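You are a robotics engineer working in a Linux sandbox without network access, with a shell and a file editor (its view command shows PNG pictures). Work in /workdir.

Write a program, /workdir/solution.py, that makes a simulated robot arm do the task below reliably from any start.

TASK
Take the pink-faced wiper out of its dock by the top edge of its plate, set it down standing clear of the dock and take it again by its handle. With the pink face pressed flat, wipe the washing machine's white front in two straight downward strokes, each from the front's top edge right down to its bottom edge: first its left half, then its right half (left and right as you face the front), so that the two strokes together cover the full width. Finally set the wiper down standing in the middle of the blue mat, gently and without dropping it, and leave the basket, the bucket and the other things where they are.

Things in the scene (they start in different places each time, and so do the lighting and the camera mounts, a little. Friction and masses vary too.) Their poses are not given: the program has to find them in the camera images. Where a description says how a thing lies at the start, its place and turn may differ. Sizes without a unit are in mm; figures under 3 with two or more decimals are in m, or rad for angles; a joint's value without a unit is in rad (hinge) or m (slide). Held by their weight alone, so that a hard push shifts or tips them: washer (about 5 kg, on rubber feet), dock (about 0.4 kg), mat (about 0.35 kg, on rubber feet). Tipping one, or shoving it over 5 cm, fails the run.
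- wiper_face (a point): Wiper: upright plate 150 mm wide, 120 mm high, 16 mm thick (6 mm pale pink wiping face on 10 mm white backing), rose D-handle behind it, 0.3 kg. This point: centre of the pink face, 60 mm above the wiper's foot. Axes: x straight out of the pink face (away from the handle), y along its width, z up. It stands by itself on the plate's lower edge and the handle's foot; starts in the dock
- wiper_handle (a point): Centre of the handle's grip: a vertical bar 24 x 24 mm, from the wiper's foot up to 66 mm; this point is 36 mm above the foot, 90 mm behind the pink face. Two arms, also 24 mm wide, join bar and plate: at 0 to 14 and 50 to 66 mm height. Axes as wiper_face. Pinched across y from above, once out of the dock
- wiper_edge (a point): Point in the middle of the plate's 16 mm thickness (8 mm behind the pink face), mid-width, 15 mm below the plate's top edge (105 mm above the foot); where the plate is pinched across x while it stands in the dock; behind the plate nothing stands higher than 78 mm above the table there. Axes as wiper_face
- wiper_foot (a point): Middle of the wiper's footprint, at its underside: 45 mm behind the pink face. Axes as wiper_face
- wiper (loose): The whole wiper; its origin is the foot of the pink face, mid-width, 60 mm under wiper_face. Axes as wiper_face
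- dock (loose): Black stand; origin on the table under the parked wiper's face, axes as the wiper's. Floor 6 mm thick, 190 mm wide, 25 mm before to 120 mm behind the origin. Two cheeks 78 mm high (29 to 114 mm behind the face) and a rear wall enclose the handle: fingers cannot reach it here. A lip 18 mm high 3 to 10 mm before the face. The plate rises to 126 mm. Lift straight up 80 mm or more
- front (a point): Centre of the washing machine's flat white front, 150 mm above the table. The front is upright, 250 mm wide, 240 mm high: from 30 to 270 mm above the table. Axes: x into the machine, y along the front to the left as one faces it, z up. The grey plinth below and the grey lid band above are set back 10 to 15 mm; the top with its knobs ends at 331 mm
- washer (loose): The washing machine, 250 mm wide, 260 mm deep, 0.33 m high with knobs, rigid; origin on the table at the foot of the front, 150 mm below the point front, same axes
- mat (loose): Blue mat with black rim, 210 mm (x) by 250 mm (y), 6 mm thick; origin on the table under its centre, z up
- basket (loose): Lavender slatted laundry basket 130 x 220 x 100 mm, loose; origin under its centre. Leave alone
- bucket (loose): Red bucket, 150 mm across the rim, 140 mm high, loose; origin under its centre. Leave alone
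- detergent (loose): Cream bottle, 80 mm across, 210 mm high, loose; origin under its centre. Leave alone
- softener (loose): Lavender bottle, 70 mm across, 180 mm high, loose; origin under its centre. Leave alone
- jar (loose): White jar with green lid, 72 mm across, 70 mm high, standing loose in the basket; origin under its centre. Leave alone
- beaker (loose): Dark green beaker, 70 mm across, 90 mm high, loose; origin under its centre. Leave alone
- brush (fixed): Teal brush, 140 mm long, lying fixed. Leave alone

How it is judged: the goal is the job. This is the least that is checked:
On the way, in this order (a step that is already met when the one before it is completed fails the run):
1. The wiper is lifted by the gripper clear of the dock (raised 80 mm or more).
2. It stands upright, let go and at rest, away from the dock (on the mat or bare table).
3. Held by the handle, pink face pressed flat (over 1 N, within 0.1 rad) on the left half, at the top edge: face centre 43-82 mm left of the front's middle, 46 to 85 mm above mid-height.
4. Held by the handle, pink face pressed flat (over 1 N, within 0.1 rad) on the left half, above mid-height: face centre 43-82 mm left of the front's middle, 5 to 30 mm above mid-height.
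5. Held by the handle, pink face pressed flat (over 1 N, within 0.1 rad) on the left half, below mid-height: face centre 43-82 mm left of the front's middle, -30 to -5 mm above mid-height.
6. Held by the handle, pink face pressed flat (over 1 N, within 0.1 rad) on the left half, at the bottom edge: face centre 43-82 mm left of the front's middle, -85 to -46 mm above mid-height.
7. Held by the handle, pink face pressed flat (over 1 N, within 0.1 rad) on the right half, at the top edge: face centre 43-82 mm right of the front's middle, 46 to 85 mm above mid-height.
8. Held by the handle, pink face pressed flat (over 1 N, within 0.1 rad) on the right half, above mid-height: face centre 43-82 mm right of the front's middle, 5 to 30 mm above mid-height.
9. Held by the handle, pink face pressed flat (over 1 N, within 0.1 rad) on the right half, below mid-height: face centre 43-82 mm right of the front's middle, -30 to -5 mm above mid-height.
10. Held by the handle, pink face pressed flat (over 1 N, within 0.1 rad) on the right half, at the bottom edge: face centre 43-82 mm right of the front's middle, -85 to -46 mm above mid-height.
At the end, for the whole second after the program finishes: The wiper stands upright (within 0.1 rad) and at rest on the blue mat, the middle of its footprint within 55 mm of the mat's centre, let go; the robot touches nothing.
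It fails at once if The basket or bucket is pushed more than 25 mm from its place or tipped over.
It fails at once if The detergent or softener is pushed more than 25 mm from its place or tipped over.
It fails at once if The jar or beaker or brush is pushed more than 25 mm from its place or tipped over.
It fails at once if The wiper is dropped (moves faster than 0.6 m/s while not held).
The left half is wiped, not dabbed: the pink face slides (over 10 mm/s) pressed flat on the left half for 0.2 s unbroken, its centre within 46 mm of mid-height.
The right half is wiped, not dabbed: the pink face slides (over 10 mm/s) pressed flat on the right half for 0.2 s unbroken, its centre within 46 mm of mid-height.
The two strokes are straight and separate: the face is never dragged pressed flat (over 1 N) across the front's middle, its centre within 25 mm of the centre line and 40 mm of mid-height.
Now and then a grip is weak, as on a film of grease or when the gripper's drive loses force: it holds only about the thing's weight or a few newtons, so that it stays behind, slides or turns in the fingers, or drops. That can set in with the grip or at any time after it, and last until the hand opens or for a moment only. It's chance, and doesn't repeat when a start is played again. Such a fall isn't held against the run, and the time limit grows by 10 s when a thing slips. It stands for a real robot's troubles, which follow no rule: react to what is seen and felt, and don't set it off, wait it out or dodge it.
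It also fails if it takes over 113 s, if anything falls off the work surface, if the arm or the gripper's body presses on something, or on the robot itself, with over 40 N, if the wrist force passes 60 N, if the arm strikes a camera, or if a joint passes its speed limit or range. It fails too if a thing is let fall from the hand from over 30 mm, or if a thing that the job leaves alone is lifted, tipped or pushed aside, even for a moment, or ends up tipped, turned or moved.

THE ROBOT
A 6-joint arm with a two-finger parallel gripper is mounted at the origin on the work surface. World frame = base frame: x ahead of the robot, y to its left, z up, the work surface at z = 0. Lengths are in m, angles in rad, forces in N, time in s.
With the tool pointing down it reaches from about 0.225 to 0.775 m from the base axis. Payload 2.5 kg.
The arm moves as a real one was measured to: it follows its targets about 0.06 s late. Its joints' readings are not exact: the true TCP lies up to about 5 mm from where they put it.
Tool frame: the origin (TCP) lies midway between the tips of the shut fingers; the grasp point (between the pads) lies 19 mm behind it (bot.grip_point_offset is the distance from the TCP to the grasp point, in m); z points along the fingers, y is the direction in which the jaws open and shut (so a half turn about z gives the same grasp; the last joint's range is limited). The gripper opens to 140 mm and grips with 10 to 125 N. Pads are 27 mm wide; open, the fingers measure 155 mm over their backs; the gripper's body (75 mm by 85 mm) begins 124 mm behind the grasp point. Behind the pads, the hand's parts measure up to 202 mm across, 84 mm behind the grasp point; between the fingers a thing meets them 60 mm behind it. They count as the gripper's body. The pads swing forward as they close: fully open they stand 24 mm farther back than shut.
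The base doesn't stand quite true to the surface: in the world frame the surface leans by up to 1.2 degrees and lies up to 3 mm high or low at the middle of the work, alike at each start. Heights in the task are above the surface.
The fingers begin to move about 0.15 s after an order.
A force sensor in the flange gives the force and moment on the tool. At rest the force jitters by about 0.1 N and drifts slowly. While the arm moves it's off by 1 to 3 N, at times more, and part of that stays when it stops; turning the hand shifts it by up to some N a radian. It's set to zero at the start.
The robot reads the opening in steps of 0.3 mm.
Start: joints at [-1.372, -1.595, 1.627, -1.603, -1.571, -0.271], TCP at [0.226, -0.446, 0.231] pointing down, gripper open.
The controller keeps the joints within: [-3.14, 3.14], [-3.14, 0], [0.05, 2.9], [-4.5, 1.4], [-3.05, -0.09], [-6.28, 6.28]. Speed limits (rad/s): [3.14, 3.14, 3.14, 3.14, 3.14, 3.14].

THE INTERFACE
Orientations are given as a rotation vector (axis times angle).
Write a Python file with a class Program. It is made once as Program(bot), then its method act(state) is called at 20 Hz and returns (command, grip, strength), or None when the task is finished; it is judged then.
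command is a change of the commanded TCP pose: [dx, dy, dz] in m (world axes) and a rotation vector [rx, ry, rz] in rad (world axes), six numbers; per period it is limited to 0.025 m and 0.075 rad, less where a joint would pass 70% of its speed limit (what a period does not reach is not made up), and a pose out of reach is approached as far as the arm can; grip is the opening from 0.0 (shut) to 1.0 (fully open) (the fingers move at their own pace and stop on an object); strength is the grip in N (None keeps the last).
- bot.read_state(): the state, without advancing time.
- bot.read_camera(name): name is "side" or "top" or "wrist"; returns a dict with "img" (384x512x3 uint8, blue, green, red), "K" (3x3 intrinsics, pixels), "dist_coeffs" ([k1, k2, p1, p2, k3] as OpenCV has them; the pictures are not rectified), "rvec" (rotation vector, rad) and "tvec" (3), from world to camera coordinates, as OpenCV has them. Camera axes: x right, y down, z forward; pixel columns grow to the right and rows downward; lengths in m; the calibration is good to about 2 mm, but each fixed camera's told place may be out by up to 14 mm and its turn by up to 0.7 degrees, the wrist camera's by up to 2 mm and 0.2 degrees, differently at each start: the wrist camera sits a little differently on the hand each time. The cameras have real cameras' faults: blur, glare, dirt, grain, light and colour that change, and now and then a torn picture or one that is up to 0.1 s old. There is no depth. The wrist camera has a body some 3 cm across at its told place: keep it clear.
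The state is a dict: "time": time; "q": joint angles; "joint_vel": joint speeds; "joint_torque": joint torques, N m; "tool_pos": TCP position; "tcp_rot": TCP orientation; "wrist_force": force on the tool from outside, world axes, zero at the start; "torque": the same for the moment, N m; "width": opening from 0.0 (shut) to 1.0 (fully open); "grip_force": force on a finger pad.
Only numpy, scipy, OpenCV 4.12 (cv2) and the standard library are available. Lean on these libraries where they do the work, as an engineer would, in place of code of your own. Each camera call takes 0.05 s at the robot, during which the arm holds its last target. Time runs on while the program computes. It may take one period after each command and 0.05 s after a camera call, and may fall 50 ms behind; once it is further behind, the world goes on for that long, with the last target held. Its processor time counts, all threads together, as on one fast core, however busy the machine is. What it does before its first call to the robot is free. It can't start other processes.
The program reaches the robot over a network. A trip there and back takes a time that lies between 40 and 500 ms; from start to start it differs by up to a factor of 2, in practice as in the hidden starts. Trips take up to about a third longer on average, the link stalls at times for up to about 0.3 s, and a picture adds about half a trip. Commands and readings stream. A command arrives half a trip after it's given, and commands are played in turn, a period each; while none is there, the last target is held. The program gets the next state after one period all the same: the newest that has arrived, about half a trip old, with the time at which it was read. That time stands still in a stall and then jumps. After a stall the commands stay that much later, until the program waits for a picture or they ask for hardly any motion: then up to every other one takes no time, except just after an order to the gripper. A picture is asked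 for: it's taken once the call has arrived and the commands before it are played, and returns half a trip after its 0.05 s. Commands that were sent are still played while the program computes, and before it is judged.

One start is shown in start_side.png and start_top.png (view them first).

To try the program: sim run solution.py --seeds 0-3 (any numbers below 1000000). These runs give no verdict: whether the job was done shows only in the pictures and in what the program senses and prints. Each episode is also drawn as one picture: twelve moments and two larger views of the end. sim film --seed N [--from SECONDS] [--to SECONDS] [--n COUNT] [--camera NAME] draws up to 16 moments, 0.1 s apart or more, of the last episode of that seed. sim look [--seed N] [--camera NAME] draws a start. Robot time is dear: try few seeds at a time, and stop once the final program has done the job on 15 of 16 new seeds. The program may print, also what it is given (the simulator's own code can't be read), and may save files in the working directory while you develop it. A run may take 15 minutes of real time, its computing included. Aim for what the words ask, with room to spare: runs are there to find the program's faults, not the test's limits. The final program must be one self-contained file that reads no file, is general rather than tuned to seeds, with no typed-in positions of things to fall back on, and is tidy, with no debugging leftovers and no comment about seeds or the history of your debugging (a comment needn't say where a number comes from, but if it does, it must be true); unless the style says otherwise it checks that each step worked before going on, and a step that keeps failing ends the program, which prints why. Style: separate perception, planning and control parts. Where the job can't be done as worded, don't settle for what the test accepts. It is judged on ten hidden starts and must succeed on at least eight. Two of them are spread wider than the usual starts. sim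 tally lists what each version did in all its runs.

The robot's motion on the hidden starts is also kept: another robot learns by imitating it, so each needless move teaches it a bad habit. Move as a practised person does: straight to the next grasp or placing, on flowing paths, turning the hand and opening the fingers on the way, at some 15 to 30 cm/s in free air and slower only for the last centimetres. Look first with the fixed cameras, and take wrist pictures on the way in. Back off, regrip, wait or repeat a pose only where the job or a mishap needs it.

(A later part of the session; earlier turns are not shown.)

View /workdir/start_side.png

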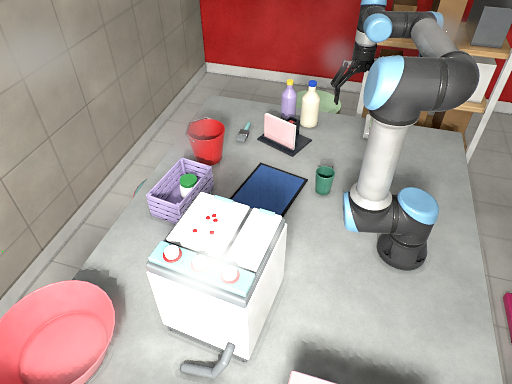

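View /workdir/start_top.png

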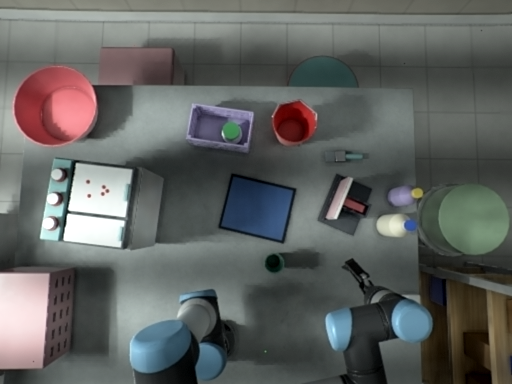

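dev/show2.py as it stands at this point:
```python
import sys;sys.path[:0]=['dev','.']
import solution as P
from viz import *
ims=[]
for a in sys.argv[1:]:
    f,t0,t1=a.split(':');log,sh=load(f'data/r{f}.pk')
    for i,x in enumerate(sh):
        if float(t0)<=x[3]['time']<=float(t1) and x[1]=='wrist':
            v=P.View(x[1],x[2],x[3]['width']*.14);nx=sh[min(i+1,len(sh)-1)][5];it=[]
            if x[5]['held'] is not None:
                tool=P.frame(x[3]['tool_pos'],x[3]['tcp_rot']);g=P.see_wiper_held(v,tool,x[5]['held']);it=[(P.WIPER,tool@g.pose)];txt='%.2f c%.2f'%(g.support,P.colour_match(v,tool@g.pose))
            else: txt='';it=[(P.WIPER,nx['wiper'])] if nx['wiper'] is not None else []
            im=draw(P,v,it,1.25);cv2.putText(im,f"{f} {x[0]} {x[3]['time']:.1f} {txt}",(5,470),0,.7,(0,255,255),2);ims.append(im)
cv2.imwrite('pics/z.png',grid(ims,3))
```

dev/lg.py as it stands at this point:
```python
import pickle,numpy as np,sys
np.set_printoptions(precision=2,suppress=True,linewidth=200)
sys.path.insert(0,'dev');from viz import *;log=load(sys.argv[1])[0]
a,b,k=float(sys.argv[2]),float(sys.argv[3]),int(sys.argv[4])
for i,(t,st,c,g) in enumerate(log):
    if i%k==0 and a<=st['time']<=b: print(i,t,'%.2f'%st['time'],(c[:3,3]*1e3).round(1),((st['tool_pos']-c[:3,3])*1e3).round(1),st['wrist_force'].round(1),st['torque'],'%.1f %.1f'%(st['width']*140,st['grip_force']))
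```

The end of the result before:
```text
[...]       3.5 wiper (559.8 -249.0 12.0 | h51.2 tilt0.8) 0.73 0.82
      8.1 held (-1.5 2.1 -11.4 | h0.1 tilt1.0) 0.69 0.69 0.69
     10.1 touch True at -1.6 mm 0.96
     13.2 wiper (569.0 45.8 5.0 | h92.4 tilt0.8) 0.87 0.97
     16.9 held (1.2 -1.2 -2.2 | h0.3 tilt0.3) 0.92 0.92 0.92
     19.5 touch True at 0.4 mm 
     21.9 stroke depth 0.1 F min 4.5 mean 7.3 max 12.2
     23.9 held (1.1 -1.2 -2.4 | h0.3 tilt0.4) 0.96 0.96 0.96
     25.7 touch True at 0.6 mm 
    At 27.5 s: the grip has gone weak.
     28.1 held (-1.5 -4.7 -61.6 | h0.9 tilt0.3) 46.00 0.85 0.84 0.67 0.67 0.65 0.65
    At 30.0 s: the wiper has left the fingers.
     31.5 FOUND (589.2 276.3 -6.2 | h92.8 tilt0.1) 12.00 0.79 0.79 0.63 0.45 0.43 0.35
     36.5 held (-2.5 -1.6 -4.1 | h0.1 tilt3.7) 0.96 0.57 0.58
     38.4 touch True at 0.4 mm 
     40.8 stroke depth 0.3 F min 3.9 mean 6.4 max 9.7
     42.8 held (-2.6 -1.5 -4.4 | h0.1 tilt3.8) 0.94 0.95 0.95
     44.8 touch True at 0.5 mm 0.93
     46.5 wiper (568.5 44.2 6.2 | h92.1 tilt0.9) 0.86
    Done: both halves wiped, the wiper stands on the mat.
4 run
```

```bash
cd /workdir && python3 dev/show2.py 24:0:50; mkdir -p data/keep; for s in 23 24 25 26 27; do cp data/r$s.pk data/keep/b$s.pk; done; python3 dev/lg.py data/r24.pk 18.4 23.2 1
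```

View /workdir/pics/z.png

```text
317 stroke 18.47 [406.7  39.5 148.6] [ 0.2 -0.4 23.9] [ 3.9 -7.4 -0.1] [-2.07 -0.35  0.03] 21.9 78.4
318 stroke 18.52 [406.7  39.5 144.6] [ 0.1 -0.5 24.7] [ 5.  -7.2 -0.5] [-2.06 -0.37  0.05] 21.9 78.4
319 stroke 18.56 [406.7  39.5 140.6] [ 0.1 -0.5 25.7] [ 4.8 -5.8 -0.4] [-2.1  -0.36  0.04] 21.9 78.4
320 stroke 18.62 [406.7  39.6 136.6] [ 0.1 -0.6 25.2] [ 4.2 -6.1 -1.6] [-2.1  -0.37  0.03] 21.9 78.4
321 stroke 18.67 [406.7  39.6 132.6] [ 0.1 -0.6 25.2] [ 4.3 -7.4 -0.2] [-2.09 -0.37  0.03] 21.9 78.4
322 stroke 18.72 [406.7  39.5 128.6] [ 0.1 -0.6 25.1] [ 4.7 -8.  -0.9] [-2.1  -0.36  0.04] 21.9 78.4
323 stroke 18.77 [406.8  39.5 124.6] [ 0.1 -0.7 25.1] [ 4.4 -6.9 -1.2] [-2.11 -0.36  0.03] 21.9 78.4
324 stroke 18.82 [406.8  39.5 120.6] [ 0.1 -0.7 25.1] [ 4.5 -7.6 -1.7] [-2.22 -0.38  0.05] 21.9 78.4
325 stroke 18.82 [406.8  39.5 116.6] [ 0.1 -0.6 29.1] [ 4.5 -7.6 -1.7] [-2.22 -0.38  0.05] 21.9 78.4
326 stroke 18.86 [406.8  39.5 112.6] [ 0.1 -0.6 29.8] [ 4.4 -8.3  0.4] [-2.34 -0.39  0.03] 21.9 78.4
327 stroke 18.96 [406.8  39.5 108.6] [ 0.1 -0.6 25.8] [ 5.2 -8.1 -0.7] [-2.39 -0.41  0.04] 21.9 78.4
328 stroke 18.97 [406.8  39.4 104.6] [ 0.1 -0.6 29.2] [ 4.9 -8.3 -1. ] [-2.38 -0.4   0.03] 21.9 78.4
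329 stroke 19.02 [406.8  39.4 104.4] [ 0.1 -0.6 25.4] [ 3.5 -8.5 -1. ] [-2.16 -0.37 -0.02] 23.8 12.4
330 stroke 19.09 [406.8  39.3 103.5] [ 0.1 -0.5 20.2] [ 3.2 -7.5 -1.3] [-2.34 -0.39 -0.02] 23.8 9.7
331 stroke 19.12 [406.8  39.  101.7] [ 0.1 -0.2 19.4] [ 4.7 -8.5 -0.3] [-2.36 -0.4  -0.  ] 23.8 9.7
332 stroke 19.18 [406.9  38.6  98.6] [ 0.   0.1 18.5] [ 4.1 -7.4 -1.1] [-2.35 -0.39 -0.01] 23.8 9.7
333 stroke 19.27 [407.   38.   94.4] [-0.   0.7 15.4] [ 5.1 -8.7 -1.5] [-2.47 -0.41 -0.01] 23.8 9.7
334 stroke 19.32 [407.1  37.4  89.8] [-0.2  1.3 16.3] [  4.4 -10.6  -3.1] [-2.93 -0.51 -0.04] 23.8 9.7
335 stroke 19.32 [407.2  36.8  85.6] [-0.3  1.9 20. ] [  4.2 -10.2  -2.7] [-2.94 -0.52 -0.03] 23.8 9.7
336 stroke 19.38 [407.2  36.4  82.6] [-0.4  2.2 21.7] [ 4.  -8.8 -1.2] [-2.62 -0.37 -0.  ] 23.8 9.7
337 stroke 19.45 [407.3  36.1  80.8] [-0.3  2.4 21.9] [ 3.5 -4.9 -0.7] [-1.77 -0.3  -0.03] 23.8 9.6
338 stroke 19.48 [407.3  36.   80. ] [-0.3  2.5 21.7] [ 3.2 -3.7 -1.4] [-1.53 -0.28 -0.01] 23.8 9.5
339 stroke 19.52 [407.3  36.   79.8] [-0.2  2.2 19. ] [ 3.3 -1.9 -1.8] [-1.2  -0.26  0.  ] 23.8 9.4
340 check_held 19.60 [407.3  36.   79.8] [-0.2  1.6 12.8] [ 4.1 -1.6 -3.4] [-1.11 -0.23  0.03] 23.8 8.5
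341 check_held 19.65 [407.3  36.   79.8] [-0.2  1.   8.4] [ 4.3 -2.6 -3.8] [-1.14 -0.25  0.02] 23.8 8.3
342 lower 19.72 [407.3  36.   79.6] [-0.3  0.5  3.8] [ 3.9 -2.2 -4.3] [-1.24 -0.24  0.02] 23.8 8.3
343 lower 20.42 [407.3  35.9  78.8] [-0.1 -0.   0.9] [ 3.  -2.4 -2.9] [-1.16 -0.19  0.03] 21.9 78.4
344 lower 20.43 [407.3  35.8  77. ] [-0.1  0.1  2.7] [ 2.8 -2.4 -3.3] [-1.14 -0.2   0.03] 21.9 78.4
345 lower 20.51 [407.4  35.5  74.1] [-0.2  0.3  5.6] [ 3.  -2.5 -3.3] [-1.16 -0.2   0.03] 21.9 78.4
346 lower 20.56 [407.4  35.2  69.9] [-0.2  0.6  9.8] [ 2.8 -2.4 -3.4] [-1.15 -0.2   0.03] 21.9 78.4
347 lower 20.57 [407.5  34.8  64.6] [-0.3  1.1 15.1] [ 2.8 -2.  -3.1] [-1.14 -0.21  0.03] 21.9 78.4
348 lower 20.62 [407.5  34.3  58.2] [-0.4  1.5 21.4] [ 2.4 -2.5 -3. ] [-1.1  -0.2   0.04] 21.9 78.4
349 lower 20.72 [407.6  33.8  51.3] [-0.4  2.1 27.3] [ 3.8 -1.1 -1.6] [-0.91 -0.19  0.08] 21.9 78.4
350 lower 20.77 [407.7  33.3  44.6] [-0.4  2.5 32.4] [ 3.3 -1.5 -2.2] [-0.88 -0.19  0.07] 21.9 78.3
351 lower 20.82 [407.8  32.8  38.6] [-0.4  2.7 35. ] [ 4.2 -1.7 -2.6] [-0.93 -0.21  0.07] 21.9 78.3
352 lower 20.87 [407.8  32.4  33.7] [-0.4  2.8 36.6] [ 2.6 -1.9 -2.2] [-0.94 -0.2   0.07] 21.9 78.3
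353 lower 20.92 [407.9  32.1  29.9] [-0.4  2.7 35.1] [ 3.1 -1.8 -3.3] [-0.98 -0.2   0.07] 21.9 78.3
354 lower 20.98 [407.9  31.9  27.5] [-0.3  2.3 30.3] [ 3.4 -2.2 -2.2] [-1.08 -0.21  0.06] 21.9 78.3
355 lower 21.02 [407.9  31.8  26.1] [-0.3  1.9 24.9] [ 2.9 -1.5 -2.7] [-1.15 -0.22  0.06] 21.9 78.3
356 lower 21.07 [407.9  31.8  25.6] [-0.4  1.5 19.8] [ 4.  -1.6 -2.8] [-1.24 -0.24  0.1 ] 21.9 78.3
357 lower 21.12 [407.9  31.8  25.4] [-0.4  1.  13.9] [ 2.3 -1.2 -4. ] [-1.32 -0.24  0.08] 21.9 78.3
358 check_held 21.12 [407.9  31.8  25.4] [-0.4  1.  13.9] [ 2.3 -1.2 -4. ] [-1.32 -0.24  0.08] 21.9 78.3
359 check_held 21.12 [407.9  31.8  25.4] [-0.4  1.  13.9] [ 2.3 -1.2 -4. ] [-1.32 -0.24  0.08] 21.9 78.3
360 touch 21.12 [407.9  31.8  25.2] [-0.4  1.  14.1] [ 2.3 -1.2 -4. ] [-1.32 -0.24  0.08] 21.9 78.3
361 touch 22.13 [407.9  31.8  24.2] [-0.1 -0.   1.1] [ 3.  -1.6 -3.8] [-1.33 -0.26  0.07] 21.9 78.3
362 touch 22.19 [407.9  31.7  22.7] [-0.1 -0.   2.6] [ 2.9 -1.7 -3.5] [-1.33 -0.24  0.08] 21.9 78.3
363 touch 22.23 [407.9  31.7  21.5] [-0.1  0.   3.9] [ 2.9 -1.7 -3.6] [-1.33 -0.26  0.06] 21.9 78.3
364 touch 22.25 [407.9  31.7  20.9] [-0.1  0.   4.4] [ 2.9 -1.8 -3.7] [-1.32 -0.24  0.06] 21.9 78.3
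365 touch 22.30 [407.9  31.7  20.8] [-0.1  0.   4.5] [ 3.1 -1.8 -3.6] [-1.31 -0.24  0.07] 21.9 78.3
366 touch 22.39 [407.9  31.7  20.4] [-0.1 -0.   4.4] [ 2.9 -1.3 -3.5] [-1.3  -0.24  0.04] 21.9 78.3
367 touch 22.44 [407.9  31.7  20. ] [-0.1 -0.   3.7] [ 2.6 -1.  -3.6] [-1.31 -0.24  0.06] 21.9 78.3
368 touch 22.48 [407.9  31.7  19.6] [-0.1 -0.   3. ] [ 2.8 -0.9 -2.8] [-1.33 -0.24  0.08] 21.9 78.3
369 touch 22.52 [407.9  31.7  21.8] [ 0.  0. -0.] [-2.9 -2.4 24.3] [1.57 2.19 0.83] 21.9 81.2
370 touch 22.56 [407.9  31.7  21.8] [ 0.2 -0.  -0.1] [-6.7 -3.5 34.1] [2.56 3.72 1.38] 21.9 82.1
371 touch 22.63 [407.9  31.7  21.8] [ 0.3 -0.1 -0.2] [-9.2 -2.8 39.1] [3.31 4.58 1.66] 21.9 82.6
372 touch 22.69 [407.9  31.7  21.8] [ 0.4 -0.  -0.3] [-10.3  -2.9  48.7] [4.51 4.98 1.78] 21.9 83.6
373 touch 22.74 [407.9  31.7  21.8] [ 0.7 -0.  -0.4] [-11.9  -3.3  56.8] [5.54 5.79 2.04] 21.9 84.3
374 pick_up 22.74 [408.   31.5  22.4] [ 0.7  0.2 -0.9] [-11.9  -3.3  56.8] [5.54 5.79 2.04] 21.9 84.3
375 pick_up 22.78 [408.   31.5  22.4] [ 0.6  0.2 -0.6] [-3.5 -1.2 25.5] [2.29 2.61 0.95] 21.9 81.3
376 pick_up 22.89 [408.   31.5  22.4] [ 0.2  0.2 -0.3] [ 2.9 -2.2 -2.1] [-1.06 -0.18  0.07] 24.1 2.4
377 find_wiper 22.94 [408.   31.2  23.1] [ 0.   0.5 -1.1] [ 3.1 -1.2 -0.6] [-0.77 -0.17  0.1 ] 35.9 0.0
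378 find_wiper 22.99 [408.1  30.6  24.5] [-0.1  1.1 -2.6] [ 3.7 -0.9 -0.8] [-0.78 -0.17  0.1 ] 48.5 0.0
379 find_wiper 23.03 [408.3  29.4  27.3] [-0.3  2.3 -5.4] [ 3.1 -0.7 -0.9] [-0.77 -0.17  0.09] 58.9 0.0
380 find_wiper 23.08 [408.5  27.6  31.5] [-0.6  4.  -9.3] [ 3.6 -0.8 -0.9] [-0.78 -0.18  0.09] 61.9 0.0
381 find_wiper 23.12 [408.9  24.9  37.7] [ -0.9   6.7 -15.4] [ 3.9 -1.2 -0.4] [-0.77 -0.2   0.08] 61.9 0.0
382 find_wiper 23.17 [409.3  21.3  45.9] [ -1.3  10.2 -23.5] [ 4.  -1.1 -0.5] [-0.77 -0.2   0.1 ] 61.9 0.0
```

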